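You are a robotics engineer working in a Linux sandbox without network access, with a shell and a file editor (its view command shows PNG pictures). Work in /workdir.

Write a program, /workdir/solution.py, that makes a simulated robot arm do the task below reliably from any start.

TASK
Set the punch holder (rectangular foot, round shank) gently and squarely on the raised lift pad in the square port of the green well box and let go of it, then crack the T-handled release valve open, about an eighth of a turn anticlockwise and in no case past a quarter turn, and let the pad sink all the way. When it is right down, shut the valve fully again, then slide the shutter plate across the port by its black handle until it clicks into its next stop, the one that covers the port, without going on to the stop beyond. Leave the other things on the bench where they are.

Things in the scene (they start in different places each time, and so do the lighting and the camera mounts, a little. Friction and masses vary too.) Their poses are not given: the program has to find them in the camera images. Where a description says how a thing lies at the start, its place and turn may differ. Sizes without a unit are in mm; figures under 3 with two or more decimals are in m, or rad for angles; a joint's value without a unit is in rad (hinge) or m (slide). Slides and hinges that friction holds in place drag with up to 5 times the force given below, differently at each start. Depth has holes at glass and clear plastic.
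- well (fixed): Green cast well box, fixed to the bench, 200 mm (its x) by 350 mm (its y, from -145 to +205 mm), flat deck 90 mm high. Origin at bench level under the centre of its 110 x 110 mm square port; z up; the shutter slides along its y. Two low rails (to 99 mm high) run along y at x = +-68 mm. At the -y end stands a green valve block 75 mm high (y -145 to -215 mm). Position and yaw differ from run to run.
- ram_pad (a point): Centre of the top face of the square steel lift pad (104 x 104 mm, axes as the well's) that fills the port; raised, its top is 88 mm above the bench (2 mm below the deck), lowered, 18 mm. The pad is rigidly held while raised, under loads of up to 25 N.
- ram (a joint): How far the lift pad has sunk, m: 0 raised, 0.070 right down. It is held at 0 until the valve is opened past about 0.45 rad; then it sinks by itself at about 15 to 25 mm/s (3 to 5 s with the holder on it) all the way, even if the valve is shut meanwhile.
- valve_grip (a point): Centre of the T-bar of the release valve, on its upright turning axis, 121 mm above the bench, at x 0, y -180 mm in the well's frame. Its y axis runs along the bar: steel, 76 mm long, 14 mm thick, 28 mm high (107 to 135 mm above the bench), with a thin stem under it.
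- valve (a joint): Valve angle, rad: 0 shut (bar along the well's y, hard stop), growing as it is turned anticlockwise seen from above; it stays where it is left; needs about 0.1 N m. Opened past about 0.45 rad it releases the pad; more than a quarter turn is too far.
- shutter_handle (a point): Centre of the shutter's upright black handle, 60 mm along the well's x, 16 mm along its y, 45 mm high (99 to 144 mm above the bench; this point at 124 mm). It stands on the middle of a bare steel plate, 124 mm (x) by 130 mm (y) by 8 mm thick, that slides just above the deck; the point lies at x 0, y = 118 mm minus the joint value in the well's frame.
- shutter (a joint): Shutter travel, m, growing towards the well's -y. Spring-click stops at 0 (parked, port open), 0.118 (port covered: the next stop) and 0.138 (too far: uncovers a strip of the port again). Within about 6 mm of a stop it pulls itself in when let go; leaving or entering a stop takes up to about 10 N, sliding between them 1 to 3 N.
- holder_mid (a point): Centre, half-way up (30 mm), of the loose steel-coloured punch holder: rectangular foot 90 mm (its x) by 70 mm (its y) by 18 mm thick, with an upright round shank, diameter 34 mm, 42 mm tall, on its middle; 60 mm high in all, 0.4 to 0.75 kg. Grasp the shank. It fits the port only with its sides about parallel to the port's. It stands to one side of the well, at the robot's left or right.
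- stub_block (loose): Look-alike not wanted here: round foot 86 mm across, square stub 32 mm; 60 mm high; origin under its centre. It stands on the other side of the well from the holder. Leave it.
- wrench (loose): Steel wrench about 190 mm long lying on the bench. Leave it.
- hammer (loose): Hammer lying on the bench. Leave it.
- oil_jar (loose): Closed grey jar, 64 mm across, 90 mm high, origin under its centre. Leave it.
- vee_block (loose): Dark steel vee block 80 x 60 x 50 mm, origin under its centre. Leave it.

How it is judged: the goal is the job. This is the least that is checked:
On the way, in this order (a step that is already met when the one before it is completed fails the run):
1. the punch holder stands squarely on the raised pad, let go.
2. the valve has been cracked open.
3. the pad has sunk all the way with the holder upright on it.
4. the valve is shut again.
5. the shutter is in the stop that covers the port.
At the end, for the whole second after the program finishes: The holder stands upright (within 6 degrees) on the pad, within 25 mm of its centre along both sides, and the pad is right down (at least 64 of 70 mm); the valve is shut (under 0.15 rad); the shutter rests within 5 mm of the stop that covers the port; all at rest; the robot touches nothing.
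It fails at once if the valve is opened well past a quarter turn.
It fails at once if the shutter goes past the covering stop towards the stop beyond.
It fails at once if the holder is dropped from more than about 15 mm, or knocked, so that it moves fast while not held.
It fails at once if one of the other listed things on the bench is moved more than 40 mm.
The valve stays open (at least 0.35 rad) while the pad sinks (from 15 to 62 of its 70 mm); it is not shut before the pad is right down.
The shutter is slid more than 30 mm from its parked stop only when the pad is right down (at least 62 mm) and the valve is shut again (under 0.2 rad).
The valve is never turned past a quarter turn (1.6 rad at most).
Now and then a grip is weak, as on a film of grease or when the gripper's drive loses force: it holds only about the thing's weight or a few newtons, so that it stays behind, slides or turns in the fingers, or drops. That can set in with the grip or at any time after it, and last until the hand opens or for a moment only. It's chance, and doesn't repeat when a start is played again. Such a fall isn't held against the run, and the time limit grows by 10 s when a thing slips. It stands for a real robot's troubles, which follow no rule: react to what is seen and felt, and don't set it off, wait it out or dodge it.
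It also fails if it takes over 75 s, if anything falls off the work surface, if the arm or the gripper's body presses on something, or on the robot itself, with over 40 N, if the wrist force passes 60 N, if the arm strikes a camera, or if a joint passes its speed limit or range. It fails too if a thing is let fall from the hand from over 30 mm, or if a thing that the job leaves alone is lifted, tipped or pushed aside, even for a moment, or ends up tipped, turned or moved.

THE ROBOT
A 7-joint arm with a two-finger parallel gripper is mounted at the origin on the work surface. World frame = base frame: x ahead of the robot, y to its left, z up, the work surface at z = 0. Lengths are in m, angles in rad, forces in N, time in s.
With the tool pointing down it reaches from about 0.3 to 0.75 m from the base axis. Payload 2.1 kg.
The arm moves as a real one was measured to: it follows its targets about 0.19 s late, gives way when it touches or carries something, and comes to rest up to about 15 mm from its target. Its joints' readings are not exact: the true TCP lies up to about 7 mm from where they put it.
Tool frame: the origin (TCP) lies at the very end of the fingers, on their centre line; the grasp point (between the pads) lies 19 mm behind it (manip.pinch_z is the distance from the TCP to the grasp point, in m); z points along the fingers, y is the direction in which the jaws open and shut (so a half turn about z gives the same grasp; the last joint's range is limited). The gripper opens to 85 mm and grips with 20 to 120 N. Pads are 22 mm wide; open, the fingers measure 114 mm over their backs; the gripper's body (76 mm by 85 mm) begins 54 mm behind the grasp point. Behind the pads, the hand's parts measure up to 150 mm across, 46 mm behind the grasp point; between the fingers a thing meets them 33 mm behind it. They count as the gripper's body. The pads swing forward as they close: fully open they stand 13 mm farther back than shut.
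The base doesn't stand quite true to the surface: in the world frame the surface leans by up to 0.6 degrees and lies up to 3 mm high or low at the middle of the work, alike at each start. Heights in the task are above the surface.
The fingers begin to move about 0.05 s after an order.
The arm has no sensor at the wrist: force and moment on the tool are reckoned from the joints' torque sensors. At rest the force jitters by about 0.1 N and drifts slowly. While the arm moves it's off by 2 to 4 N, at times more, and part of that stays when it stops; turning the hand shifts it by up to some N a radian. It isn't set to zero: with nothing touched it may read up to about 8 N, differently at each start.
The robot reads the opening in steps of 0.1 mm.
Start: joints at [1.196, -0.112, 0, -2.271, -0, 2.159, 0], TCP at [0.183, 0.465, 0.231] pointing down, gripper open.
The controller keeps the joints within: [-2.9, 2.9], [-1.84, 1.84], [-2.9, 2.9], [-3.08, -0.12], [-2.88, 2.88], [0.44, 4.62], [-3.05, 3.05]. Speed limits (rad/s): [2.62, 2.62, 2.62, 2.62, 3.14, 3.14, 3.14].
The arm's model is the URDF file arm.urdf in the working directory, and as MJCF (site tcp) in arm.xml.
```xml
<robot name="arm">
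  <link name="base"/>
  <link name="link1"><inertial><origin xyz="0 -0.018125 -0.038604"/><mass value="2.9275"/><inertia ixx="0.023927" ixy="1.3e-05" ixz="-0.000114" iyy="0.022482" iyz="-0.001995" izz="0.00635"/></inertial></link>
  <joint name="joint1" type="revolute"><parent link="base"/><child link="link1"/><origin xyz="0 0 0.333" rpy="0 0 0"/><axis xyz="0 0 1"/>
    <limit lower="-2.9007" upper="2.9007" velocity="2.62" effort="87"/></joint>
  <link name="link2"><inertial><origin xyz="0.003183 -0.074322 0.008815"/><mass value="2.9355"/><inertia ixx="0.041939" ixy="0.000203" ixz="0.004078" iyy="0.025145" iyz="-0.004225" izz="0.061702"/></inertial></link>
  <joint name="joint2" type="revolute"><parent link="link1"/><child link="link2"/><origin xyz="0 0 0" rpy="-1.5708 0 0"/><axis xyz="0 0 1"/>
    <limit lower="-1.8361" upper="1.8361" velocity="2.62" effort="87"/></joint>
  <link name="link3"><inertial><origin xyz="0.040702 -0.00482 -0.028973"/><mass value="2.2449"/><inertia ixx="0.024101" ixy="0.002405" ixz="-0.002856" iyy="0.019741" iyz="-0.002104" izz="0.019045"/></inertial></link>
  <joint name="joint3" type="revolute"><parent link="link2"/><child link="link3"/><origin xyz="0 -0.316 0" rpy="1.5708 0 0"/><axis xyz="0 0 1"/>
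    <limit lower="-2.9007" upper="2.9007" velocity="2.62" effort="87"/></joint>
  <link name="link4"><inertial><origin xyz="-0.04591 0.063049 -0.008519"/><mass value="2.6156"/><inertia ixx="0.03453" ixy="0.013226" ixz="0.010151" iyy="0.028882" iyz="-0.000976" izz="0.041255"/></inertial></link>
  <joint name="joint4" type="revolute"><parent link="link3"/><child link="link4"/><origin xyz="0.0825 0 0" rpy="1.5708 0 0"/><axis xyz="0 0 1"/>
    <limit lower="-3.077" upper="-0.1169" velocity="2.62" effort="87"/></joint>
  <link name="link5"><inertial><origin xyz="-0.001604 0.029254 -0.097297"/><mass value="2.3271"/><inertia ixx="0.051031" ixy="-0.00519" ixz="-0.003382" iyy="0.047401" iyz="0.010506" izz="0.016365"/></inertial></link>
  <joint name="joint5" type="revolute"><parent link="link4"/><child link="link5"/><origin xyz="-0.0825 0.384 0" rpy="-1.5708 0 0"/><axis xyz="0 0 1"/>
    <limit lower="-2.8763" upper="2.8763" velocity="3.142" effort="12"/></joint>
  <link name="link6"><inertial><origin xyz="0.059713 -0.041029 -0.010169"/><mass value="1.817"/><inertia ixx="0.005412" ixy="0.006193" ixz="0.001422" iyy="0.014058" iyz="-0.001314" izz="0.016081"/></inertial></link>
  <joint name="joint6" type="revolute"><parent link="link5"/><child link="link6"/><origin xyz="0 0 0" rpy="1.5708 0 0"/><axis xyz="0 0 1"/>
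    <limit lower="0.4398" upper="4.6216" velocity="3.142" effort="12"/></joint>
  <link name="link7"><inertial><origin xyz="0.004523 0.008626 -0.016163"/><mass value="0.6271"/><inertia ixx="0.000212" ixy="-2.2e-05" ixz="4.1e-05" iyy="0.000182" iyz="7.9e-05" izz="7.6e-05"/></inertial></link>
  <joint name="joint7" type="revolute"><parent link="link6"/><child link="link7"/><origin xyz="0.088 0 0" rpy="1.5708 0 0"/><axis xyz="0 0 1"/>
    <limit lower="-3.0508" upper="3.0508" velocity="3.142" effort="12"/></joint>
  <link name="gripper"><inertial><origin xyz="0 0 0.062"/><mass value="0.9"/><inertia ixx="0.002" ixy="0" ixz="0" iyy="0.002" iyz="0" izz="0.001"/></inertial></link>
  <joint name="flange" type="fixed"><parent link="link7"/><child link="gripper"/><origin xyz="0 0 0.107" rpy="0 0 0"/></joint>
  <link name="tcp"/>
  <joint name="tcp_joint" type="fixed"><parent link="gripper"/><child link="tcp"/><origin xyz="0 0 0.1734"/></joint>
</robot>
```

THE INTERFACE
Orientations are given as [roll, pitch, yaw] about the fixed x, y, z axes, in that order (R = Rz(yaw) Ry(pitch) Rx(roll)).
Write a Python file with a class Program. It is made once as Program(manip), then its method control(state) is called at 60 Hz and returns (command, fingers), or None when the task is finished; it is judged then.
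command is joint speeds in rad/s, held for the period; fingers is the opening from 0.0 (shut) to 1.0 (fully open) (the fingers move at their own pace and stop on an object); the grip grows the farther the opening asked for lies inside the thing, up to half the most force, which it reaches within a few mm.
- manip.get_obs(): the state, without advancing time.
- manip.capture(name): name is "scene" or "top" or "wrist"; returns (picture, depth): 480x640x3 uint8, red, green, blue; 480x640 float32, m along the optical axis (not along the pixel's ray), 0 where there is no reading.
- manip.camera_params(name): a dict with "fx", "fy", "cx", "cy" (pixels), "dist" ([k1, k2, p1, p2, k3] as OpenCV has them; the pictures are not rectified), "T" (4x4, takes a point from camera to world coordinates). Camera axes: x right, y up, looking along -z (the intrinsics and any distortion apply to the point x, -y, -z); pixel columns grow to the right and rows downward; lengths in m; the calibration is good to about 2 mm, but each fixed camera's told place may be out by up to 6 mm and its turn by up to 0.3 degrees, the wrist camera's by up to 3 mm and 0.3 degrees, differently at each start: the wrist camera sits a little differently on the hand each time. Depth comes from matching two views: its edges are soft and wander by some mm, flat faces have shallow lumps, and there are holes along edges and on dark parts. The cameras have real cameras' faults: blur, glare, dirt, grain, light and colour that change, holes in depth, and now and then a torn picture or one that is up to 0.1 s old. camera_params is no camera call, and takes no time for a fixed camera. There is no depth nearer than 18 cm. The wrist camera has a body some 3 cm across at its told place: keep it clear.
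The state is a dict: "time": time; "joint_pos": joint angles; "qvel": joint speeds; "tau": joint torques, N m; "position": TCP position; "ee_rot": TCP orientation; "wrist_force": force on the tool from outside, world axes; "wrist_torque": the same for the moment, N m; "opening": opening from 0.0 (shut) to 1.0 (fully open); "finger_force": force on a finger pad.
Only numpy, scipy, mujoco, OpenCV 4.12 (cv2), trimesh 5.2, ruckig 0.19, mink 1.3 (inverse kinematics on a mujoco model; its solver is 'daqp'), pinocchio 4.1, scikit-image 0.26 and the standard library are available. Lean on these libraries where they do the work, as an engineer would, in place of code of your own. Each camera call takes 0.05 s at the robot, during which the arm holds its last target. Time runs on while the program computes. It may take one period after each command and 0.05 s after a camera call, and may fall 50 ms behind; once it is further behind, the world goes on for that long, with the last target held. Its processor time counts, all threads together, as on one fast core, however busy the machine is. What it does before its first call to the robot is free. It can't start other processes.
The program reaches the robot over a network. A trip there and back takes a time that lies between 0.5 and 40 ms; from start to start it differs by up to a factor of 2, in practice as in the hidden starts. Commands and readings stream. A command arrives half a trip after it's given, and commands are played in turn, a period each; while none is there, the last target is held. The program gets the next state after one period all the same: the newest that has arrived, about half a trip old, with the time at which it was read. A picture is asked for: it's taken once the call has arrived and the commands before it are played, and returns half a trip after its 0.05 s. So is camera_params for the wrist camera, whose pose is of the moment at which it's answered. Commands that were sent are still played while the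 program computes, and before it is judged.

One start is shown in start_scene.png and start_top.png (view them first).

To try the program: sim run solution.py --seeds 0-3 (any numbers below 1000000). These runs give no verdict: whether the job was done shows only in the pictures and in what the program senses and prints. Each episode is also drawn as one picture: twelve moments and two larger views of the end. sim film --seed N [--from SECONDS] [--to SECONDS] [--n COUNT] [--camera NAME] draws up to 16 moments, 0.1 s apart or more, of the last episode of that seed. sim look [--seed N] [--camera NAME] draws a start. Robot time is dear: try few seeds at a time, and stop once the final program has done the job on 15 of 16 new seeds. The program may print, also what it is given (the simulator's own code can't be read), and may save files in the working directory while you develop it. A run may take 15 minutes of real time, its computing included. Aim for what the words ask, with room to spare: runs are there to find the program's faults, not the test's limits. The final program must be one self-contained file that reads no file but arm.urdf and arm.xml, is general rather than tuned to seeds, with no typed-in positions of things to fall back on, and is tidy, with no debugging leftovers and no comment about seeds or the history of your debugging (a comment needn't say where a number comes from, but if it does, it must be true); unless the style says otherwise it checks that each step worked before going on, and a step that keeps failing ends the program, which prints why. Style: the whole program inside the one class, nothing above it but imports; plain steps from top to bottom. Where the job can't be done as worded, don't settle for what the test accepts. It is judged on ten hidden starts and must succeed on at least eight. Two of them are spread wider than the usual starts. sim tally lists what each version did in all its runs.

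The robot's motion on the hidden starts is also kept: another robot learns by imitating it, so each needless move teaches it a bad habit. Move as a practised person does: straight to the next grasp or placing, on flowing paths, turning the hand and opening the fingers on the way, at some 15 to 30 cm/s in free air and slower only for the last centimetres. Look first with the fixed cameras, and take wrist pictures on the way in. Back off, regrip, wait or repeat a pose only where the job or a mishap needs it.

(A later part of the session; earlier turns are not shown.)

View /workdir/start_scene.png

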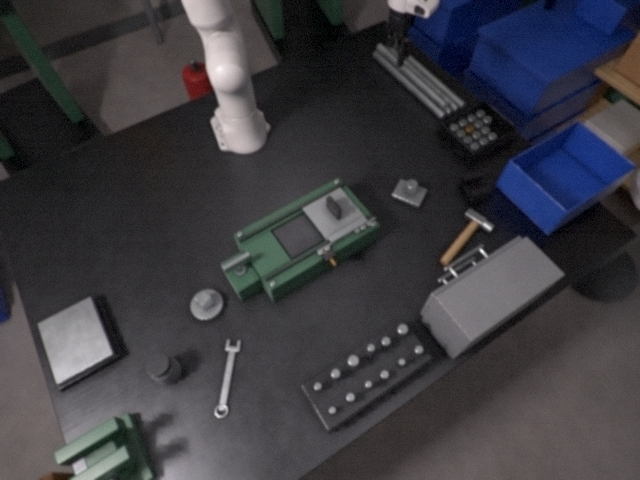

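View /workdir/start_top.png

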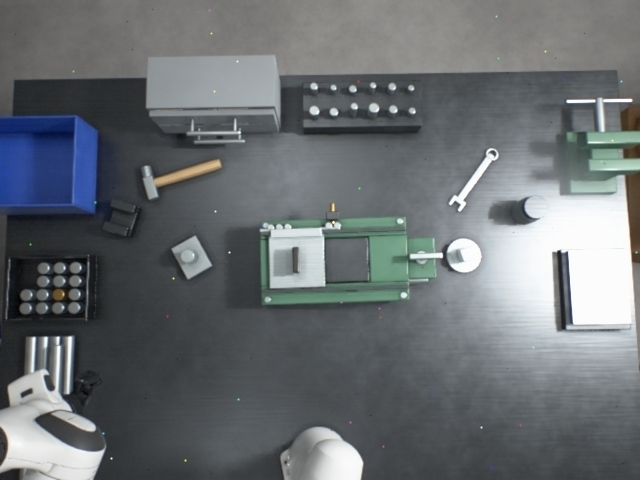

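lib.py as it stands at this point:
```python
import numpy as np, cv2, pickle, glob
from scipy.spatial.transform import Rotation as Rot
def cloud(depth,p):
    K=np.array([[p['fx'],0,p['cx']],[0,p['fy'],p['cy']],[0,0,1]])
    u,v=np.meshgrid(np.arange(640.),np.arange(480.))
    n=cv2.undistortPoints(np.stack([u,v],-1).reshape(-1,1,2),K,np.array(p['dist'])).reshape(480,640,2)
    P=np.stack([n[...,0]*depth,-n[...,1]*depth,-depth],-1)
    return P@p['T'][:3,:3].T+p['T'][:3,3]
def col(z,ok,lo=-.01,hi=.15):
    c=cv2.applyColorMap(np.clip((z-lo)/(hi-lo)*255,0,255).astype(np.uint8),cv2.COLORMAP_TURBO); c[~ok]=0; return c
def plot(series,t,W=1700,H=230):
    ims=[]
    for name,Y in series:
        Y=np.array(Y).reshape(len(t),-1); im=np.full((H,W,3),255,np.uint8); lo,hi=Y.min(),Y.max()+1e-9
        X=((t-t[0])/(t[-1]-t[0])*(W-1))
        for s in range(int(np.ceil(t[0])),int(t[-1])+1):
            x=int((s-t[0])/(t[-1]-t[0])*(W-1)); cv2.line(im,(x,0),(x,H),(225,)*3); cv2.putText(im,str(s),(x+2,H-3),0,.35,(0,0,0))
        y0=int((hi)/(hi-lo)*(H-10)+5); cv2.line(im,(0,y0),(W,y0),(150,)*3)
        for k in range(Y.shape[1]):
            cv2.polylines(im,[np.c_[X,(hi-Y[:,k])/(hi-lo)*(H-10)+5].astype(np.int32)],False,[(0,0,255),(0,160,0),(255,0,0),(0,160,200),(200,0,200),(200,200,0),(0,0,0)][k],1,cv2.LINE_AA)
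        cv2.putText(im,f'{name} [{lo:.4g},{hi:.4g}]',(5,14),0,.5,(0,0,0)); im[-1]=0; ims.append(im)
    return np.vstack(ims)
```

```bash
cd /workdir; cat > solution.py <<'E'
import collections
import types

import cv2
import mink
import mujoco
import numpy as np
import ruckig
from scipy.spatial.transform import Rotation


class Program:
    """Sets the punch holder on the lift pad, lowers the pad and closes the shutter.

    The steps are generators that yield one command per control period. Poses of things are
    4x4 matrices; a pose of the hand, which always points down, is (x, y, z, yaw).
    """

    DT = 1 / 60
    TRIES = 4

    # Solids as (x0, x1, y0, y1, z0, z1) in mm; a seventh entry marks an upright cylinder.
    HOLDER = [(-45, 45, -35, 35, 0, 18), (-17, 17, -17, 17, 18, 60, "round")]
    STUB = [(-43, 43, -43, 43, 0, 18, "round"), (-16, 16, -16, 16, 18, 60)]
    CASTING = [(-100, 100, -145, -55, 0, 90), (-100, 100, 55, 205, 0, 90),
               (-100, -55, -55, 55, 0, 90), (55, 100, -55, 55, 0, 90),
               (-72, -64, -145, 205, 90, 99), (64, 72, -145, 205, 90, 99),
               (-50, 50, -215, -145, 0, 75)]
    PAD = [(-52, 52, -52, 52, 0, 88)]
    T_BAR = [(-7, 7, -218, -142, 107, 135)]
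    SHUTTER = [(-62, 62, 53, 183, 91, 99), (-30, 30, 110, 126, 99, 144)]
    WELL = CASTING + PAD + T_BAR + SHUTTER

    PAD_TOP, PAD_STROKE = 0.088, 0.070
    VALVE_Y, VALVE_OPEN = -0.180, np.pi / 4
    HANDLE_Y, SHUTTER_STROKE = 0.118, 0.118
    SHANK_WIDTH, BAR_WIDTH, HANDLE_WIDTH, MAX_WIDTH = 0.034, 0.014, 0.016, 0.085

    # Heights of the fingertips: over the holder's base, and over the bench for the rest.
    SHANK_GRIP_Z, BAR_GRIP_Z, HANDLE_GRIP_Z = 0.026, 0.108, 0.110
    CRUISE_Z, CARRY_Z = 0.190, 0.205

    def __init__(self, manip):
        cv2.setNumThreads(1)
        self.manip = manip
        model = mujoco.MjModel.from_xml_path("arm.xml")
        self.arm = mink.Configuration(model)
        self.tcp_task = mink.FrameTask("tcp", "site", position_cost=1.0, orientation_cost=1.0)
        self.elbow_task = mink.PostureTask(model, cost=[0, 0, 0.02, 0, 0, 0, 0])
        self.elbow_task.set_target(np.zeros(7))
        self.limits = [mink.ConfigurationLimit(model, min_distance_from_limits=0.06),
                       mink.VelocityLimit(model, {f"joint{i}": 2.0 for i in range(1, 8)})]
        self.flat = self.planner(acceleration=[0.7, 0.7, 5.0], jerk=[5.0, 5.0, 35.0])
        self.upright = self.planner(acceleration=[0.7], jerk=[6.0])
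        self.cameras = {name: manip.camera_params(name) for name in ("top", "scene", "wrist")}
        self.rays = {name: self.pixel_rays(p) for name, p in self.cameras.items()}
        self.steps = self.job()

    def control(self, state):
        self.state = state
        try:
            return next(self.steps, None)
        except RuntimeError as reason:
            print(f"Stopped: {reason}")
            return None

    # ------------------------------------------------------------------ the job

    def job(self):
        self.start()
        holder = yield from self.survey()
        yield from self.load_pad(holder)
        yield from self.grip_valve()
        yield from self.turn_valve(self.VALVE_OPEN)
        yield from self.watch_pad_sink()
        yield from self.turn_valve(0.0)
        yield from self.let_go(0.045)
        yield from self.close_shutter()
        print(f"Done after {self.state['time']:.1f} s")

    def survey(self):
        """Finds the well and the holder with the fixed cameras."""
        for camera in ("top", "scene") * self.TRIES:
            view = self.look(camera)
            self.well = self.at_once(self.find_well(view))
            holder = self.at_once(self.find_holder(view))
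            if self.well is not None and holder is not None:
                self.obstacles = self.points(view, 2)
                return holder
            yield from self.tick()
        raise RuntimeError("the cameras do not show both the well and the holder")

    def load_pad(self, holder):
        """Picks the holder up and sets it down until it is seen to stand squarely on the pad."""
        for _ in range(self.TRIES):
            in_hand = yield from self.pick_holder(holder)
            placed = in_hand is not None and (yield from self.place_holder(in_hand))
            yield from self.let_go(0.070)
            self.move_z(self.well[2, 3] + self.CARRY_Z)
            if placed:
                holder = yield from self.inspect_pad(self.tool() @ in_hand)
                if holder is not None and self.on_pad(holder):
                    self.holder_in_well = np.linalg.inv(self.well) @ holder
                    return
            print("The holder is not squarely on the pad: fetching it again")
            holder = yield from self.find_holder_again()
        raise RuntimeError("the holder could not be set squarely on the pad")

    def pick_holder(self, holder):
        """Grips the shank. Returns the holder's pose in the tool frame, or None on a miss."""
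        turn = self.choose_grip(holder)
        self.width = 0.070
        hover = holder[2, 3] + 0.075
        yield from self.travel(holder[:2, 3], self.yaw(holder) + turn,
                               max(self.well[2, 3] + self.CARRY_Z, hover + 0.07), 0.07)
        self.move_z(hover, 0.14)
        seen = yield from self.look_on_way_down(self.HOLDER, holder, 0.025)
        if seen is None:
            return None
        holder = seen
        yield from self.lower_onto(holder[:2, 3], self.yaw(holder) + turn,
                                   holder[2, 3] + self.SHANK_GRIP_Z, tolerance=0.006)
        if not (yield from self.grip(self.SHANK_WIDTH)):
            return None
        in_hand = np.linalg.inv(self.tool()) @ holder
        in_hand[1, 3] = 0.0  # the jaws centre the shank
        return in_hand

    def place_holder(self, in_hand):
        """Carries the holder to the pad and lowers it until it bears. False if it is lost."""
        def goal():
            held = self.frame(0, 0, 0, self.target[3]) @ np.diag([1, -1, -1, 1]) @ in_hand
            turn = self.wrap(self.yaw(self.well) - self.yaw(held), np.pi / 2)
            offset = self.frame(0, 0, 0, turn) @ held
            return self.at_well(0, 0, self.PAD_TOP) - offset[:3, 3], self.target[3] + turn

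        def lost():
            return self.opening() < self.SHANK_WIDTH - 0.008

        self.target[3] += round(self.wrap(self.yaw(self.well) - self.target[3]) / (np.pi / 2)) * np.pi / 2
        spot, yaw = goal()
        yield from self.travel(spot[:2], yaw, self.well[2, 3] + self.CARRY_Z, 0.04, stop=lost)
        if not lost():
            self.move_z(spot[2] + 0.028, 0.09)
            yield from self.refresh_well(self.WELL)
            spot, yaw = goal()
            self.move_flat(spot[:2], yaw)
            yield from self.until(lambda: lost() or self.off_target() < 0.002, 1.5)
        if lost():
            self.halt()
            return False
        return (yield from self.touch_down(spot[2], lost))

    def touch_down(self, height, lost):
        """Lowers the hand, slowly near `height`, until the pad takes the holder's weight."""
        free = np.median([force[2] for force in self.forces])
        self.move_z(height - 0.012, 0.06)
        while not lost():
            if self.planned()[2] < height + 0.014:
                self.move_z(height - 0.012, 0.025)
            pressing = self.force()[2] - free
            if pressing > 9.0 or (pressing > 3.0 and self.error[2] < -0.0015) or self.error[2] < -0.006:
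                self.halt(yielding=True)
                return True
            if self.hand()[2] < height - 0.010:
                break
            yield from self.tick()
        self.halt()
        return False

    def inspect_pad(self, expected):
        """Measures the holder and the well in one wrist picture, taken as the hand rises."""
        yield from self.until(lambda: self.hand()[2] > expected[2, 3] + 0.068, 2.0)
        for _ in range(2):
            view = self.look("wrist")
            holder, holder_match = yield from self.fit(view, self.HOLDER, expected)
            well, well_match = yield from self.fit(view, self.WELL, self.well)
            if holder_match > 0.6 and well_match > 0.5:
                return self.well @ np.linalg.inv(well) @ holder
        return None

    def on_pad(self, holder):
        """Whether the foot lies flat on the pad, square to the port and clear of its rim."""
        pose = np.linalg.inv(self.well) @ holder
        corners = np.array([(x, y, 0, 1) for x in (-0.045, 0.045) for y in (-0.035, 0.035)]) @ pose.T
        return (np.abs(corners[:, :2]).max() < 0.053
                and np.abs(corners[:, 2] - self.PAD_TOP).max() < 0.005
                and abs(self.wrap(self.yaw(pose), np.pi / 2)) < 0.1)

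    def find_holder_again(self):
        yield from self.until(lambda: self.hand()[2] > self.target[2] - 0.01, 2.0)
        for camera in ("wrist", "scene", "top") * 2:
            holder = yield from self.find_holder(self.look(camera))
            if holder is not None:
                return holder
        raise RuntimeError("the holder is not to be seen standing upright anywhere")

    def grip_valve(self):
        def yaw():
            return self.yaw(self.well) - np.pi / 2

        for _ in range(self.TRIES):
            yield from self.reach(self.VALVE_Y, self.BAR_GRIP_Z, yaw, self.CASTING + self.T_BAR)
            if (yield from self.grip(self.BAR_WIDTH)):
                self.valve_shut_yaw = self.target[3]
                return
            yield from self.let_go(0.045)
        raise RuntimeError("the valve's bar could not be gripped")

    def turn_valve(self, angle):
        """Turns the gripped bar to `angle`; for 0, until it bears on its hard stop."""
        def slipping():
            return self.opening() > self.BAR_WIDTH + 0.003

        for _ in range(self.TRIES):
            self.trim_axes = np.diag([0.0, 0, 0, 1, 1, 0])
            self.move_flat(self.target[:2], self.valve_shut_yaw + (angle or -0.05), turn_speed=1.0)
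            yield from self.until(lambda: slipping() or self.arrived(), 3.0)
            reached = self.wrap(self.hand()[3] - self.valve_shut_yaw)
            if not slipping() and abs(reached - angle) < 0.08:
                return
            print("The bar did not follow the hand: gripping it again")
            yield from self.regrip(self.BAR_WIDTH)
        raise RuntimeError("the valve could not be turned")

    def watch_pad_sink(self):
        """Follows the holder down the port with the fixed cameras until it rests at the bottom."""
        began, readings = self.state["time"], []
        while self.state["time"] < began + 8.0:
            sunk = yield from self.measure_sinking("scene")
            if sunk is None:
                sunk = yield from self.measure_sinking("top")
            if sunk is not None:
                readings.append((self.state["time"], sunk))
            low = [time for time, depth in readings if depth > self.PAD_STROKE - 0.006]
            if len(low) >= 3 and low[-1] == readings[-1][0] and low[-1] - low[0] > 0.5:
                return
            yield from self.wait(0.1)
        raise RuntimeError("the pad was not seen to sink all the way")

    def close_shutter(self):
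        travel = 0.0
        for _ in range(self.TRIES):
            yield from self.reach(self.HANDLE_Y - travel, self.HANDLE_GRIP_Z, lambda: self.yaw(self.well),
                                  self.CASTING + self.T_BAR + self.shutter_at(travel))
            if (yield from self.grip(self.HANDLE_WIDTH)):
                yield from self.slide_shutter(self.SHUTTER_STROKE - travel)
                travel = self.SHUTTER_STROKE
            yield from self.let_go(0.045)
            self.move_z(self.well[2, 3] + self.CARRY_Z)
            yield from self.until(lambda: self.hand()[2] > self.target[2] - 0.012, 2.0)
            travel = yield from self.measure_shutter(travel)
            if abs(travel - self.SHUTTER_STROKE) < 0.004:
                yield from self.until(self.arrived, 1.0)
                return
            print("The shutter is not in the covering stop: sliding it again")
        raise RuntimeError("the shutter could not be brought into its stop")

    def slide_shutter(self, distance):
        """Slides the gripped handle `distance` towards the well's -y, creeping into the stop."""
        def slipping():
            return self.opening() > self.HANDLE_WIDTH + 0.003

        def left():
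            return (end - self.hand()[:3]) @ along

        along = -self.well[:3, 1]
        end = self.hand()[:3] + distance * along
        for _ in range(self.TRIES):
            self.trim_axes = np.diag([0.0, 0, 0, 1, 1, 0])
            self.trim_axes[:3, :3] = np.outer(along, along)
            self.move_z(end[2], 0.01)
            self.move_flat(end[:2], self.target[3], 0.11)
            yield from self.until(lambda: slipping() or (end - self.planned()[:3]) @ along < 0.03, 3.0)
            if not slipping():
                self.move_flat(end[:2], self.target[3], 0.035)
                yield from self.until(lambda: slipping() or left() * np.sign(distance) < 0.001, 3.0)
            if not slipping():
                self.halt(yielding=True)
                return
            print("The handle did not follow the hand: gripping it again")
            yield from self.regrip(self.HANDLE_WIDTH)

    # ------------------------------------------------------------------ reaching and gripping

    def choose_grip(self, holder):
        """The hand's yaw from the holder's that clears its neighbours and needs little turning."""
        near = self.obstacles - holder[:3, 3]
        radius = np.hypot(near[:, 0], near[:, 1])
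        near = near[(radius > 0.045) & (radius < 0.13) & (near[:, 2] < 0.2)]
        # Half extents of fingers, knuckles and body, and how low each reaches over the base.
        hand = ((0.011, 0.050, 0.026), (0.020, 0.075, 0.070), (0.043, 0.043, 0.095))

        def cost(turn):
            yaw = self.yaw(holder) + turn
            x, y = np.abs(near[:, :2] @ self.frame(0, 0, 0, yaw)[:2, :2]).T
            crowded = sum(np.count_nonzero((x < a + 0.012) & (y < b + 0.012) & (near[:, 2] > low))
                          for a, b, low in hand)
            return (0.1 * crowded + 1.5 * abs(self.wrap(turn, np.pi / 2)) + 0.4 * abs(np.sin(turn))
                    + 0.2 * abs(self.wrap(yaw - self.target[3])) + 0.6 * abs(self.wrap(yaw - self.yaw(self.well))))

        return min(np.radians(np.arange(0, 360, 15)), key=cost)

    def travel(self, xy, yaw, height, near, stop=lambda: False):
        """Rises to `height` and, once clear, crosses to within `near` of `xy` without stopping."""
        self.move_z(height)
        clear = self.well[2, 3] + 0.150
        yield from self.until(lambda: stop() or self.planned()[2] > clear, 3.0)
        if not stop():
            self.move_flat(xy, yaw)
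            yield from self.until(lambda: stop() or (np.linalg.norm(self.planned()[:2] - xy) < near
                                                     and abs(self.planned()[3] - self.target[3]) < 0.4), 8.0)

    def reach(self, y, z, yaw, solids):
        """Brings the open fingers round the grip at (0, y, z) in the well's frame."""
        spot = self.at_well(0, y, z)
        yield from self.travel(spot[:2], yaw(), self.well[2, 3] + self.CRUISE_Z, 0.02)
        self.width = 0.050
        self.move_z(spot[2] + 0.036, 0.10)
        yield from self.refresh_well(solids, pictures=1)
        spot = self.at_well(0, y, z)
        yield from self.lower_onto(spot[:2], yaw(), spot[2], tolerance=0.007)

    def lower_onto(self, xy, yaw, z, tolerance):
        """Goes on down to a grip as soon as the hand is in line with it; stops if it meets anything."""
        self.move_flat(xy, yaw)
        yield from self.until(lambda: self.off_target() < tolerance, 2.0)
        free = np.median([force[2] for force in self.forces])
        self.move_z(z, 0.10)
        yield from self.until(lambda: self.force()[2] - free > 12.0
                              or (self.hand()[2] < z + 0.003 and self.off_target() < 0.002), 2.5)
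        if self.force()[2] - free > 12.0:
            self.halt(yielding=True)

    def grip(self, width):
        """Shuts the fingers and reports whether they hold something `width` thick."""
        self.width = 0.0
        yield from self.until(lambda: self.opening() < width + 0.008, 1.0)
        self.trim_axes = np.zeros((6, 6))
        yield from self.until(lambda: self.state["finger_force"] > 25.0, 0.4)
        yield from self.wait(0.08)
        return abs(self.opening() - width) < 0.004

    def regrip(self, width):
        self.halt(yielding=True)
        yield from self.let_go(0.045)
        yield from self.grip(width)

    def let_go(self, width):
        held = self.opening()
        self.width = max(width, held + 0.012)
        yield from self.until(lambda: self.opening() > held + 0.008, 1.0)
        self.trim_axes = np.eye(6)

    # ------------------------------------------------------------------ motion

    def start(self):
        self.arm.update(self.state["joint_pos"])
        self.target = self.hand()
        self.width = self.MAX_WIDTH
        self.flat.input.current_position = self.target[[0, 1, 3]]
        self.upright.input.current_position = self.target[[2]]
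        self.move_flat(self.target[:2], self.target[3])
        self.move_z(self.target[2])
        self.sent = collections.deque([(self.state["time"], self.planned())], maxlen=30)
        self.forces = collections.deque([self.state["wrist_force"]], maxlen=20)
        self.expected = self.planned()
        self.error, self.trim, self.trim_axes = np.zeros(6), np.zeros(6), np.eye(6)
        self.mount = np.linalg.inv(self.tool()) @ self.cameras["wrist"]["T"]

    def planner(self, acceleration, jerk):
        n = len(jerk)
        plan = types.SimpleNamespace(otg=ruckig.Ruckig(n, self.DT), input=ruckig.InputParameter(n),
                                     output=ruckig.OutputParameter(n))
        plan.input.max_acceleration, plan.input.max_jerk = acceleration, jerk
        plan.input.synchronization = ruckig.Synchronization.Phase
        return plan

    def move_flat(self, xy, yaw, speed=0.28, turn_speed=1.4):
        """Sets a new goal in x, y and yaw; the motion in z goes on independently."""
        ahead = np.arctan2(xy[1], xy[0])  # the yaw with the last joint at mid range
        self.target[[0, 1, 3]] = *xy, ahead + self.wrap(yaw - ahead)
        way = np.abs(self.target[:2] - self.planned()[:2]) + 1e-6
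        self.flat.input.max_velocity = [*(speed * np.maximum(way / np.linalg.norm(way), 0.3)), turn_speed]
        self.flat.input.target_position = self.target[[0, 1, 3]]

    def move_z(self, z, speed=0.20):
        self.target[2] = z
        self.upright.input.max_velocity = [speed]
        self.upright.input.target_position = [z]

    def halt(self, yielding=False):
        """Brakes. In contact (`yielding`), the hand's present place becomes the goal."""
        if yielding:
            here = self.hand()
            self.trim_axes = np.zeros((6, 6))
        else:
            here = self.planned()
            here[:2] += 0.2 * np.array(self.flat.input.current_velocity[:2])
        self.move_flat(here[:2], here[3])
        self.move_z(here[2])

    def tick(self):
        """One control period: advance the plan, trim out sag and friction, solve for joint speeds."""
        now = self.state["time"]
        step = max(now - self.sent[-1][0], 0.0)
        for plan in (self.flat, self.upright):
            plan.otg.update(plan.input, plan.output)
            plan.output.pass_to_input(plan.input)
        self.sent.append((now, self.planned()))
        self.forces.append(self.state["wrist_force"])

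        # The arm's lag is modelled as a delay and a first-order filter; the rest is error.
        delayed = next((pose for time, pose in reversed(self.sent) if time <= now - 0.085), self.sent[0][1])
        self.expected += (1 - np.exp(-step / 0.115)) * (delayed - self.expected)
        tool = self.tool()
        turn = self.pointing_down(self.expected[3]) * Rotation.from_matrix(tool[:3, :3]).inv()
        self.error = np.r_[self.expected[:3] - tool[:3, 3], turn.as_rotvec()]
        error = self.trim_axes @ self.error
        self.trim += 4.0 * self.DT * error
        self.trim = np.clip(self.trim, *np.outer([-1, 1], [0.03] * 3 + [0.08] * 3))

        pose = self.planned()
        rotation = Rotation.from_rotvec(self.trim[3:]) * self.pointing_down(pose[3])
        self.tcp_task.set_target(mink.SE3.from_rotation_and_translation(
            mink.SO3.from_matrix(rotation.as_matrix()), pose[:3] + self.trim[:3]))
        speeds = mink.solve_ik(self.arm, [self.tcp_task, self.elbow_task], self.DT, "daqp",
                               damping=1e-4, limits=self.limits)
        self.arm.integrate_inplace(speeds, self.DT)
        yield speeds, min(self.width / self.MAX_WIDTH, 1.0)

    def until(self, condition, timeout):
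        end = self.state["time"] + timeout
        while not condition() and self.state["time"] < end:
            yield from self.tick()

    def wait(self, seconds):
        yield from self.until(lambda: False, seconds)

    def planned(self):
        x, y, yaw = self.flat.input.current_position
        return np.array([x, y, self.upright.input.current_position[0], yaw])

    def arrived(self):
        return np.abs(self.expected - self.target).max() < 0.006 and np.abs(self.state["qvel"]).max() < 0.04

    def off_target(self):
        """How far the hand is from its goal sideways, counting a turn at the foot's corner."""
        way = self.hand() - self.target
        return np.hypot(way[0], way[1]) + 0.05 * abs(self.wrap(way[3]))

    def hand(self):
        return np.r_[self.state["position"], self.state["ee_rot"][2]]

    def tool(self, state=None):
        state = state or self.state
        pose = self.frame(*state["position"], 0)
        pose[:3, :3] = Rotation.from_euler("xyz", state["ee_rot"]).as_matrix()
        return pose

    def opening(self):
        return self.state["opening"] * self.MAX_WIDTH

    def force(self):
        return np.mean(list(self.forces)[-4:], axis=0)

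    # ------------------------------------------------------------------ seeing

    def look(self, camera):
        """A depth picture with the camera's pose at the moment it was taken."""
        depth = self.manip.capture(camera)[1]
        pose = self.cameras[camera]["T"]
        if camera == "wrist":
            before, after = self.state, self.manip.get_obs()
            share = np.clip(1 - 0.05 / max(after["time"] - before["time"], 0.05), 0, 1)
            tool = self.tool(before)
            turn = Rotation.from_matrix(self.tool(after)[:3, :3] @ tool[:3, :3].T)
            tool[:3, :3] = (turn ** share).as_matrix() @ tool[:3, :3]
            tool[:3, 3] += share * (after["position"] - before["position"])
            pose = tool @ self.mount
        return types.SimpleNamespace(camera=camera, depth=depth, pose=pose)

    def look_on_way_down(self, solids, guess, limit, pictures=2):
        """Refines a pose from wrist pictures, taken once the hand moves along their line of sight."""
        yield from self.until(lambda: self.off_target() < 0.005, 2.0)
        poses = []
        for _ in range(pictures + 2):
            pose, match = yield from self.fit(self.look("wrist"), solids, poses[-1] if poses else guess)
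            if match > 0.5 and np.linalg.norm(pose[:2, 3] - guess[:2, 3]) < limit:
                poses.append(pose)
            if len(poses) == pictures:
                break
        if not poses:
            return None
        # A stale picture makes things seem lower to a descending camera.
        poses[-1][2, 3] = max(pose[2, 3] for pose in poses)
        return poses[-1]

    def refresh_well(self, solids, pictures=2):
        seen = yield from self.look_on_way_down(solids, self.well, 0.025, pictures)
        if seen is not None:
            self.well = seen

    def measure_sinking(self, camera):
        """How far the holder has sunk, or None if this camera cannot tell."""
        view = self.look(camera)
        well, match = yield from self.fit(view, self.CASTING + self.SHUTTER, self.well)
        holder = well @ self.holder_in_well
        rays, depth = self.crop(view, self.HOLDER, holder @ self.frame(0, 0, -0.03, 0), 0.02, 1)
        origin = view.pose[:3, 3]
        walls = self.render(origin, rays, self.CASTING + self.SHUTTER, well)
        levels = np.arange(-0.004, self.PAD_STROKE + 0.007, 0.002)
        solids = self.HOLDER + [(-52, 52, -52, 52, -5, 0)]
        counts = []
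        for sunk in levels:
            model = self.render(origin, rays, solids, holder @ self.frame(0, 0, -sunk, 0))
            counts.append(np.exp(-((depth - model) / 0.006) ** 2)[model < walls].sum())
        return levels[np.argmax(counts)] if match > 0.4 and max(counts) > 60 else None

    def measure_shutter(self, guess):
        """The shutter's travel, from where it and the casting lie in one wrist picture."""
        for _ in range(self.TRIES):
            view = self.look("wrist")
            well, well_match = yield from self.fit(view, self.CASTING + self.T_BAR, self.well)
            slid = [well @ self.frame(0, -travel, 0, 0) for travel in guess + np.arange(-0.12, 0.03, 0.01)]
            rays, depth = self.crop(view, self.CASTING, well, 0.0, 8)
            start = max(slid, key=lambda pose: np.count_nonzero(
                np.abs(depth - self.render(view.pose[:3, 3], rays, self.SHUTTER, pose)) < 0.004))
            shutter, match = yield from self.fit(view, self.SHUTTER, start, support=self.CASTING[:1], margin=0.01)
            if well_match > 0.3 and match > 0.5:
                handle = np.linalg.inv(well) @ shutter @ [0, self.HANDLE_Y, 0.12, 1]
                return self.HANDLE_Y - handle[1]
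        raise RuntimeError("the shutter is not to be seen")

    def find_well(self, view):
        for guess in self.search(view, self.WELL, 0.010, np.arange(0, 360, 5), 2):
            pose, match = yield from self.fit(view, self.WELL, guess)
            if match > 0.6:
                return pose
        return None

    def find_holder(self, view):
        """The best match for the holder that does not match the stub block better."""
        best, best_match = None, 0.6
        for guess in self.search(view, self.HOLDER, 0.004, np.arange(0, 180, 15), 3):
            pose, match = yield from self.fit(view, self.HOLDER, guess)
            if match > best_match and pose[2, 2] > np.cos(0.35):
                rays, depth = self.crop(view, self.HOLDER, pose, 0.01, 1)
                misfit = [np.nanmean(np.minimum(np.abs(depth - cv2.GaussianBlur(
                    self.render(view.pose[:3, 3], rays, solids, pose), (0, 0), 1.3)), 0.012))
                    for solids in (self.HOLDER, self.STUB)]
                if misfit[0] < misfit[1]:
                    best, best_match = pose, match
        return best

    def search(self, view, solids, cell, angles, count):
        """Rough poses at which upright `solids` best match a height map of the arm's reach."""
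        corner, size = np.array([0.15, -0.65]), np.array([0.70, 1.30])
        shape = np.ceil(size / cell).astype(int)
        points = self.points(view, 2 if view.camera == "wrist" else 1)
        index = ((points[:, :2] - corner) / cell).astype(int)
        inside = (index > 0).all(1) & (index < shape).all(1) & (np.abs(points[:, 2] - 0.08) < 0.11)
        heights = np.full(shape, -1, np.float32)
        np.maximum.at(heights, tuple(index[inside].T), points[inside, 2])
        known = (heights > -1).astype(np.float32)
        heights *= known

        half = int(max(np.hypot(max(-s[0], s[1]), max(-s[2], s[3])) for s in solids) / 1000 / cell) + 3
        grid = np.mgrid[-half:half + 1, -half:half + 1].astype(np.float32) * cell
        above = np.dstack([*grid, np.ones_like(grid[0])])
        down = np.zeros_like(above) + np.float32([1e-6, 1e-6, -1])
        misfits, bases = [], []
        for angle in np.radians(angles):
            top = 1 - self.render(above, down, solids, self.frame(0, 0, 0, angle))
            used = cv2.dilate((top > 0.001).astype(np.float32), np.ones((5, 5)))
            n, h, hh, t, tt, ht = (cv2.filter2D(a, -1, b, borderType=cv2.BORDER_CONSTANT) for a, b in (
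                (known, used), (heights, used), (heights ** 2, used), (known, top), (known, top ** 2), (heights, top)))
            enough, n = n > 0.45 * used.sum(), np.maximum(n, 1)
            base = (h - t) / n
            spread = np.maximum(tt / n - (t / n) ** 2, 1e-6)
            misfits.append(np.where(enough, ((hh - 2 * ht + tt) / n - base ** 2) / spread, np.inf))
            bases.append(base)
        misfits = np.array(misfits)
        for _ in range(count):
            k, i, j = np.unravel_index(misfits.argmin(), misfits.shape)
            yield self.frame(*(corner + (np.array([i, j]) + 0.5) * cell), bases[k][i, j], np.radians(angles[k]))
            misfits[:, max(i - 8, 0):i + 9, max(j - 8, 0):j + 9] = np.inf

    def fit(self, view, solids, pose, margin=0.012):
        """Aligns rendered with measured depth, coarse to fine, a few iterations per period.

        Returns the pose and the share of the thing's pixels that agree with it.
        """
        origin, pose, match = view.pose[:3, 3], pose.copy(), 0.0
        noise = 0.002 if view.camera == "wrist" else 0.004
        finest = max(1, round(np.sqrt(self.crop(view, solids, pose, margin, 8)[1].size * 64 / 12000)))
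        for stride, rounds in ((3 * finest, 6), (finest, 4)):
            rays, depth = self.crop(view, solids, pose, margin + 0.01 * (stride > finest), stride)
            valid = np.isfinite(depth)
            if valid.sum() < 30 or min(depth.shape) < 4:
                return pose, 0.0
            weight = cv2.GaussianBlur(valid.astype(np.float32), (0, 0), 1.0) + 1e-6
            depth = cv2.GaussianBlur(np.nan_to_num(depth), (0, 0), 1.0) / weight
            for i in range(rounds):
                sharp = self.render(origin, rays, solids, pose)
                on_thing = sharp < self.render(origin, rays, [], pose) - 1e-4
                used = valid & (cv2.dilate(on_thing.astype(np.uint8), np.ones((7, 7))) > 0)
                model = cv2.GaussianBlur(sharp, (0, 0), np.hypot(1.0, 1.3 / stride))
                surface = rays * model[..., None]
                normal = np.cross(np.gradient(surface, axis=1)[used], np.gradient(surface, axis=0)[used])
                normal /= (normal * rays[used]).sum(1, keepdims=True)
                slope = np.hypot(*np.gradient(model))[used]
                residual = (depth - model)[used]
                spread = noise ** 2 + (0.6 * slope) ** 2
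                jacobian = np.hstack([normal, np.cross(surface[used] + origin - pose[:3, 3], normal)])
                weighted = jacobian / (spread + residual ** 2)[:, None]
                change = np.linalg.solve(weighted.T @ jacobian + np.diag([1e4] * 3 + [1e2] * 3), weighted.T @ residual)
                pose[:3, 3] += change[:3]
                pose[:3, :3] = Rotation.from_rotvec(change[3:]).as_matrix() @ pose[:3, :3]
                agree = (residual ** 2 < 4 * spread)[on_thing[used]]
                match = agree.mean() if agree.size > 30 else 0.0
                if stride == finest and i % 2:
                    yield from self.tick()
        return pose, match

    def crop(self, view, solids, pose, margin, stride):
        """World rays and depths (NaN where unknown) of the pixels round `solids`."""
        limits = np.array([s[:6] for s in solids]) / 1000
        low, high = limits[:, 0::2].min(0) - margin, limits[:, 1::2].max(0) + margin
        box = np.array(np.meshgrid(*zip(low, high), 1)).reshape(4, -1)
        x, y, z, _ = np.linalg.inv(view.pose) @ pose @ box
        p, z = self.cameras[view.camera], np.maximum(-z, 0.05)
        u, v = np.clip(p["cx"] + p["fx"] * x / z, 8, 631), np.clip(p["cy"] - p["fy"] * y / z, 8, 471)
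        window = np.s_[int(v.min()) - 8:int(v.max()) + 9:stride, int(u.min()) - 8:int(u.max()) + 9:stride]
        rays = cv2.transform(np.ascontiguousarray(self.rays[view.camera][window]), view.pose[:3, :3])
        return rays, np.where(view.depth[window] > 0, view.depth[window], np.nan)

    def points(self, view, stride):
        depth = view.depth[::stride, ::stride]
        cloud = cv2.transform(self.rays[view.camera][::stride, ::stride] * depth[..., None], view.pose[:3])
        return cloud[depth > 0]

    @staticmethod
    def render(origin, rays, solids, pose):
        """Depth along `rays` to `solids` at `pose`, standing on an endless floor."""
        ox, oy, oz = np.moveaxis(np.float32((origin - pose[:3, 3]) @ pose[:3, :3] * 1000), -1, 0)
        dx, dy, dz = cv2.split(cv2.transform(rays, pose[:3, :3].T * 1000) + np.float32(1e-6))
        depth = np.abs(oz / dz)
        for x0, x1, y0, y1, z0, z1, *is_round in solids:
            enter, leave = (z1 - oz) / dz, (z0 - oz) / dz
            if is_round:
                a, b = dx * dx + dy * dy, ox * dx + oy * dy
                reach = x1 * x1 * a - (ox * dy - oy * dx) ** 2
                root = np.sign(reach) * np.sqrt(np.abs(reach))
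                enter, leave = np.maximum(enter, (-b - root) / a), np.minimum(leave, (-b + root) / a)
            else:
                for a, b in (((x0 - ox) / dx, (x1 - ox) / dx), ((y0 - oy) / dy, (y1 - oy) / dy)):
                    enter, leave = np.maximum(enter, np.minimum(a, b)), np.minimum(leave, np.maximum(a, b))
            depth = np.where(enter < np.minimum(leave, depth), enter, depth)
        return depth

    @staticmethod
    def pixel_rays(p):
        """Each pixel's ray in the camera frame, scaled to unit depth."""
        matrix = np.array([[p["fx"], 0, p["cx"]], [0, p["fy"], p["cy"]], [0, 0, 1]])
        pixels = np.dstack(np.meshgrid(np.arange(640.0), np.arange(480.0)))
        x, y = cv2.undistortPoints(pixels.reshape(-1, 1, 2), matrix, np.array(p["dist"])).reshape(480, 640, 2).transpose(2, 0, 1)
        return np.dstack([x, -y, -np.ones_like(x)]).astype(np.float32)

    # ------------------------------------------------------------------ geometry

    def at_well(self, x, y, z):
        return (self.well @ [x, y, z, 1])[:3]

    def shutter_at(self, travel):
        shift = np.array([0, 0, 1, 1, 0, 0]) * travel * 1000
        return [tuple((solid - shift).tolist()) for solid in np.array(self.SHUTTER)]

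    @staticmethod
    def frame(x, y, z, yaw):
        c, s = np.cos(yaw), np.sin(yaw)
        return np.array([[c, -s, 0, x], [s, c, 0, y], [0, 0, 1, z], [0, 0, 0, 1]])

    @staticmethod
    def pointing_down(yaw):
        return Rotation.from_euler("xyz", [np.pi, 0, yaw])

    @staticmethod
    def yaw(pose):
        return np.arctan2(pose[1, 0], pose[0, 0])

    @staticmethod
    def wrap(angle, period=2 * np.pi):
        return (angle + period / 2) % period - period / 2
E
cat > off.py <<'E'
from lib import *
import types,time,solution
class M:
    def __init__(s,c): s.c=c
    def camera_params(s,n): return s.c[n]
def mk(c):
    P=solution.Program(M(c)); P.tick=lambda:iter([0]); return P
def run(g):
    try:
        while True: next(g)
    except StopIteration as e: return e.value
def S(p): return 'None' if p is None else str((p[:3,3]*1e3).round(1))+str(np.degrees(Rot.from_matrix(p[:3,:3]).as_euler('xyz')).round(1))
def V(c,D,T): return types.SimpleNamespace(camera=c,depth=D,pose=T)
if __name__=='__main__':
  for f in sorted(glob.glob('data/p*.pkl')):
    d=pickle.load(open(f,'rb')); P=mk({c:d[c+'_p'] for c in ('top','scene','wrist')}); print(f)
    for c in ('top','scene'):
      for k in range(2):
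        v=V(c,d[c][k][1],d[c+'_p']['T']); t=time.process_time(); w=run(P.find_well(v)); t1=time.process_time(); h=run(P.find_holder(v)); t2=time.process_time()
        print(' ',c,S(w),S(h),round(t1-t,3),round(t2-t1,3), [round(run(P.fit(v,P.HOLDER,g))[1],2) for g in P.search(v,P.HOLDER,.004,np.arange(0,180,15),3)], w is not None and round(run(P.fit(v,P.WELL,w))[1],2))
    if f.startswith('data/p2'): P1=P; W,H=w,h
  log,pics=pickle.load(open('data/m4330.pkl','rb'))
  P=P1; v=V('top',pics[0][3][1],pics[0][4]['T']); W=run(P.find_well(v)); H=run(P.find_holder(v)); print(S(W),S(H))
  d=pickle.load(open(glob.glob('data/p2*')[0],'rb')); mount=np.linalg.inv(P.tool(d['st']))@d['wrist_p']['T']
  for i,(c,t0,t1,im,pp,n) in enumerate(pics):
    if c!='wrist': continue
    for nm,T in (('state',P.tool(log[min(n,len(log)-1)][0])@mount),('told',pp['T'])):
        v=V(c,im[1],T); t=time.process_time()
        p,m=run(P.fit(v,P.HOLDER,H) if i<6 else P.fit(v,P.WELL,W)); print(i,nm,S(p),round(m,2),round(time.process_time()-t,3))
E
python off.py
```

```text
data/p0_1374.pkl
  top [518.7  81.6   4. ][-0.4 -0.2 -9.7] [485.1 408.4   0.6][ -0.2  -0.3 169.8] 0.656 0.379 [np.float64(1.0), np.float64(0.89), np.float64(0.47)] 0.99
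  top [518.6  82.2   4.2][-0.5 -0.2 -9.6] [483.9 408.7   0.8][ -0.3  -0.5 167.2] 0.717 0.407 [np.float64(1.0), np.float64(0.92), np.float64(0.46)] 0.99
  scene [509.9  87.5  -2.7][-0.1 -0.5 -9.7] [476.6 417.4  -5.3][-1.000e-01  2.000e-01  1.704e+02] 0.717 0.37 [np.float64(1.0), np.float64(0.88), np.float64(0.5)] 0.97
  scene [509.9  87.5  -2.8][-0.1 -0.3 -9.7] [476.7 416.2  -4.5][  0.8   1.3 171.1] 0.672 0.385 [np.float64(1.0), np.float64(0.89), np.float64(0.51)] 0.97
data/p1_1375.pkl
  top [450.8   6.5   0.8][-0.7  0.1 -7.7] [ 560.  -333.6    2.7][ 0.1  1.2 37.1] 0.928 0.398 [np.float64(1.0), np.float64(0.89), np.float64(0.37)] 0.99
  top [450.5   6.7   1. ][-0.7  0.2 -7.6] [ 558.8 -333.6    4.2][ 0.7 -0.3 35.2] 0.705 0.428 [np.float64(1.0), np.float64(0.93), np.float64(0.46)] 0.99
  scene [450.3  11.2  -2.7][-0.5 -0.5 -7. ] [ 557.6 -330.8    0.8][-1.3  1.4 37.2] 0.718 0.405 [np.float64(1.0), np.float64(0.93), np.float64(0.5)] 0.98
  scene [450.5  10.6  -2.4][-0.5 -0.5 -7.3] [ 558.4 -329.5    1.6][-1.5  1.2 36. ] 0.804 0.459 [np.float64(1.0), np.float64(0.91), np.float64(0.46)] 0.98
data/p2_1371.pkl
  top [494.5  36.2  -0.8][-0.2  0.  -6.8] [398.8 388.9  -2.6][-0.8  0.4 11.8] 0.637 0.376 [np.float64(1.0), np.float64(0.89), np.float64(0.46)] 0.99
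  top [493.9  35.8  -1.2][-0.3 -0.1 -6.8] [400.3 388.8  -2.4][-0.2  2.  12.5] 0.682 0.392 [np.float64(1.0), np.float64(0.93), np.float64(0.44)] 0.98
  scene [502.2  27.3   0.9][-0.3 -0.3 -6.4] [408.1 381.1  -1.5][-0.4 -0.  14.3] 0.687 0.385 [np.float64(0.99), np.float64(0.91), np.float64(0.47)] 0.98
  scene [501.8  26.5   1. ][-0.4 -0.1 -6.6] [407.5 380.1  -1.6][-1.2  0.1 13.6] 0.636 0.439 [np.float64(1.0), np.float64(0.9), np.float64(0.33)] 0.97
data/p3_1378.pkl
  top [513.1 -50.5  -2.3][-0.6 -0.   2.5] [492.7 285.3  -5. ][ -0.2  -0.9 167.7] 0.681 0.394 [np.float64(1.0), np.float64(0.87), np.float64(0.49)] 0.97
  top [513.3 -50.6  -2.5][-0.6 -0.1  2.5] [492.2 286.3  -5.5][  0.5  -1.3 167.8] 0.702 0.408 [np.float64(1.0), np.float64(0.92), np.float64(0.38)] 0.97
  scene [513.2 -48.1   5.3][-0.4  0.2  3. ] [4.901e+02 2.856e+02 4.000e-01][  0.9   0.2 166.2] 0.706 0.369 [np.float64(1.0), np.float64(0.91), np.float64(0.56)] 0.98
  scene [513.3 -48.4   5. ][-0.4  0.   3.2] [489.6 285.9   1.5][  0.8   0.3 161.6] 0.884 0.514 [np.float64(1.0), np.float64(0.91), np.float64(0.47)] 0.98
data/p4_3328.pkl
  top [ 534.6 -121.8    0.7][-0.4  0.3 -6.1] [606.7 353.8  -4.2][  0.4  -0.2 147.7] 0.667 0.377 [np.float64(1.0), np.float64(0.86), np.float64(0.42)] 0.98
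  top [ 534.8 -122.     0.8][-0.5  0.1 -6.2] [606.3 354.2  -4.7][  0.7   0.7 146.8] 0.894 0.389 [np.float64(1.0), np.float64(0.9), np.float64(0.76)] 0.98
  scene [ 535.7 -125.     1.6][-0.6 -0.1 -5.7] [602.5 351.6  -3.8][  1.2   1.3 145.1] 0.665 0.393 [np.float64(1.0), np.float64(0.88), np.float64(0.47)] 0.98
  scene [ 536.1 -125.     1.6][-0.5 -0.  -5.8] [603.7 350.6  -4. ][  0.8   0.7 146.8] 0.82 0.459 [np.float64(1.0), np.float64(0.91), np.float64(0.48)] 0.98
data/p5_3331.pkl
  top [500.6  81.9   1.8][-0.7  0.1  3.4] [ 558.2 -317.2    6.5][ 0.7  0.9 27.4] 0.924 0.466 [np.float64(1.0), np.float64(0.9), np.float64(0.35)] 0.98
  top [500.7  82.2   1.7][-0.8 -0.1  3.6] [ 559.1 -318.1    7. ][ 0.7  0.  26.9] 0.767 0.404 [np.float64(1.0), np.float64(0.91), np.float64(0.48)] 0.99
  scene [506.5  85.2   2.6][-0.4 -0.1  3.5] [ 563.1 -315.3    6.7][-1.   0.7 31.3] 0.823 0.421 [np.float64(1.0), np.float64(0.66), np.float64(0.42)] 0.99
  scene [507.1  85.4   2.8][-0.4 -0.   3.4] [ 563.1 -314.6    6.2][-0.2 -0.1 32. ] 0.713 0.404 [np.float64(1.0), np.float64(0.65), np.float64(0.48)] 0.98
[494.5  36.2  -0.8][-0.2  0.  -6.8] [398.8 388.9  -2.6][-0.8  0.4 11.8]
1 state [414.3 381.9  -0.7][-0.8 -0.9 13.6] 1.0 0.02
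1 told [414.3 381.9  -0.7][-0.8 -0.9 13.6] 1.0 0.022
2 state [414.4 381.9  -0.6][-0.8 -0.8 13.8] 1.0 0.022
2 told [413.9 381.4  -1.8][-0.8 -0.7 13.7] 1.0 0.02
3 state [ 4.140e+02  3.818e+02 -2.000e-01][-0.8 -0.8 13.7] 1.0 0.022
3 told [414.8 382.4  -6.6][-0.8 -0.8 13.7] 1.0 0.022
4 state [4.136e+02 3.819e+02 4.000e-01][-0.7 -0.7 13.4] 1.0 0.022
4 told [413.8 382.   -9. ][-0.7 -0.7 13.5] 1.0 0.023
5 state [413.  382.   -0.8][-0.7 -0.7 13.5] 1.0 0.02
5 told [413.  382.   -0.8][-0.7 -0.7 13.5] 1.0 0.021
6 state [504.4  28.3   3.5][-0.3 -0.9 -7.5] 0.97 0.027
6 told [506.   19.5   3.1][-0.5 -0.6 -7.4] 0.95 0.029
7 state [505.3  28.6   3.3][-0.3 -1.  -7.5] 0.88 0.025
7 told [507.9  13.5   3.8][-0.4 -0.9 -7.4] 0.88 0.029
8 state [508.9  16.8   3.6][-0.5 -1.  -7.2] 0.9 0.029
8 told [512.5   0.9   3.2][-0.4 -0.9 -7. ] 0.89 0.031
9 state [509.3  23.7   3.1][-0.7 -1.  -7.6] 0.94 0.032
9 told [509.3  23.7   3.1][-0.7 -1.  -7.6] 0.94 0.024
10 state [509.2  21.1   1.9][-1.  -0.7 -7.4] 0.98 0.029
10 told [509.2  21.1   1.9][-1.  -0.7 -7.4] 0.98 0.026
15 state [506.1  22.7   3.5][-0.6 -1.  -7.4] 0.94 0.033
15 told [506.1  22.7   3.5][-0.7 -1.  -7.4] 0.94 0.032
```

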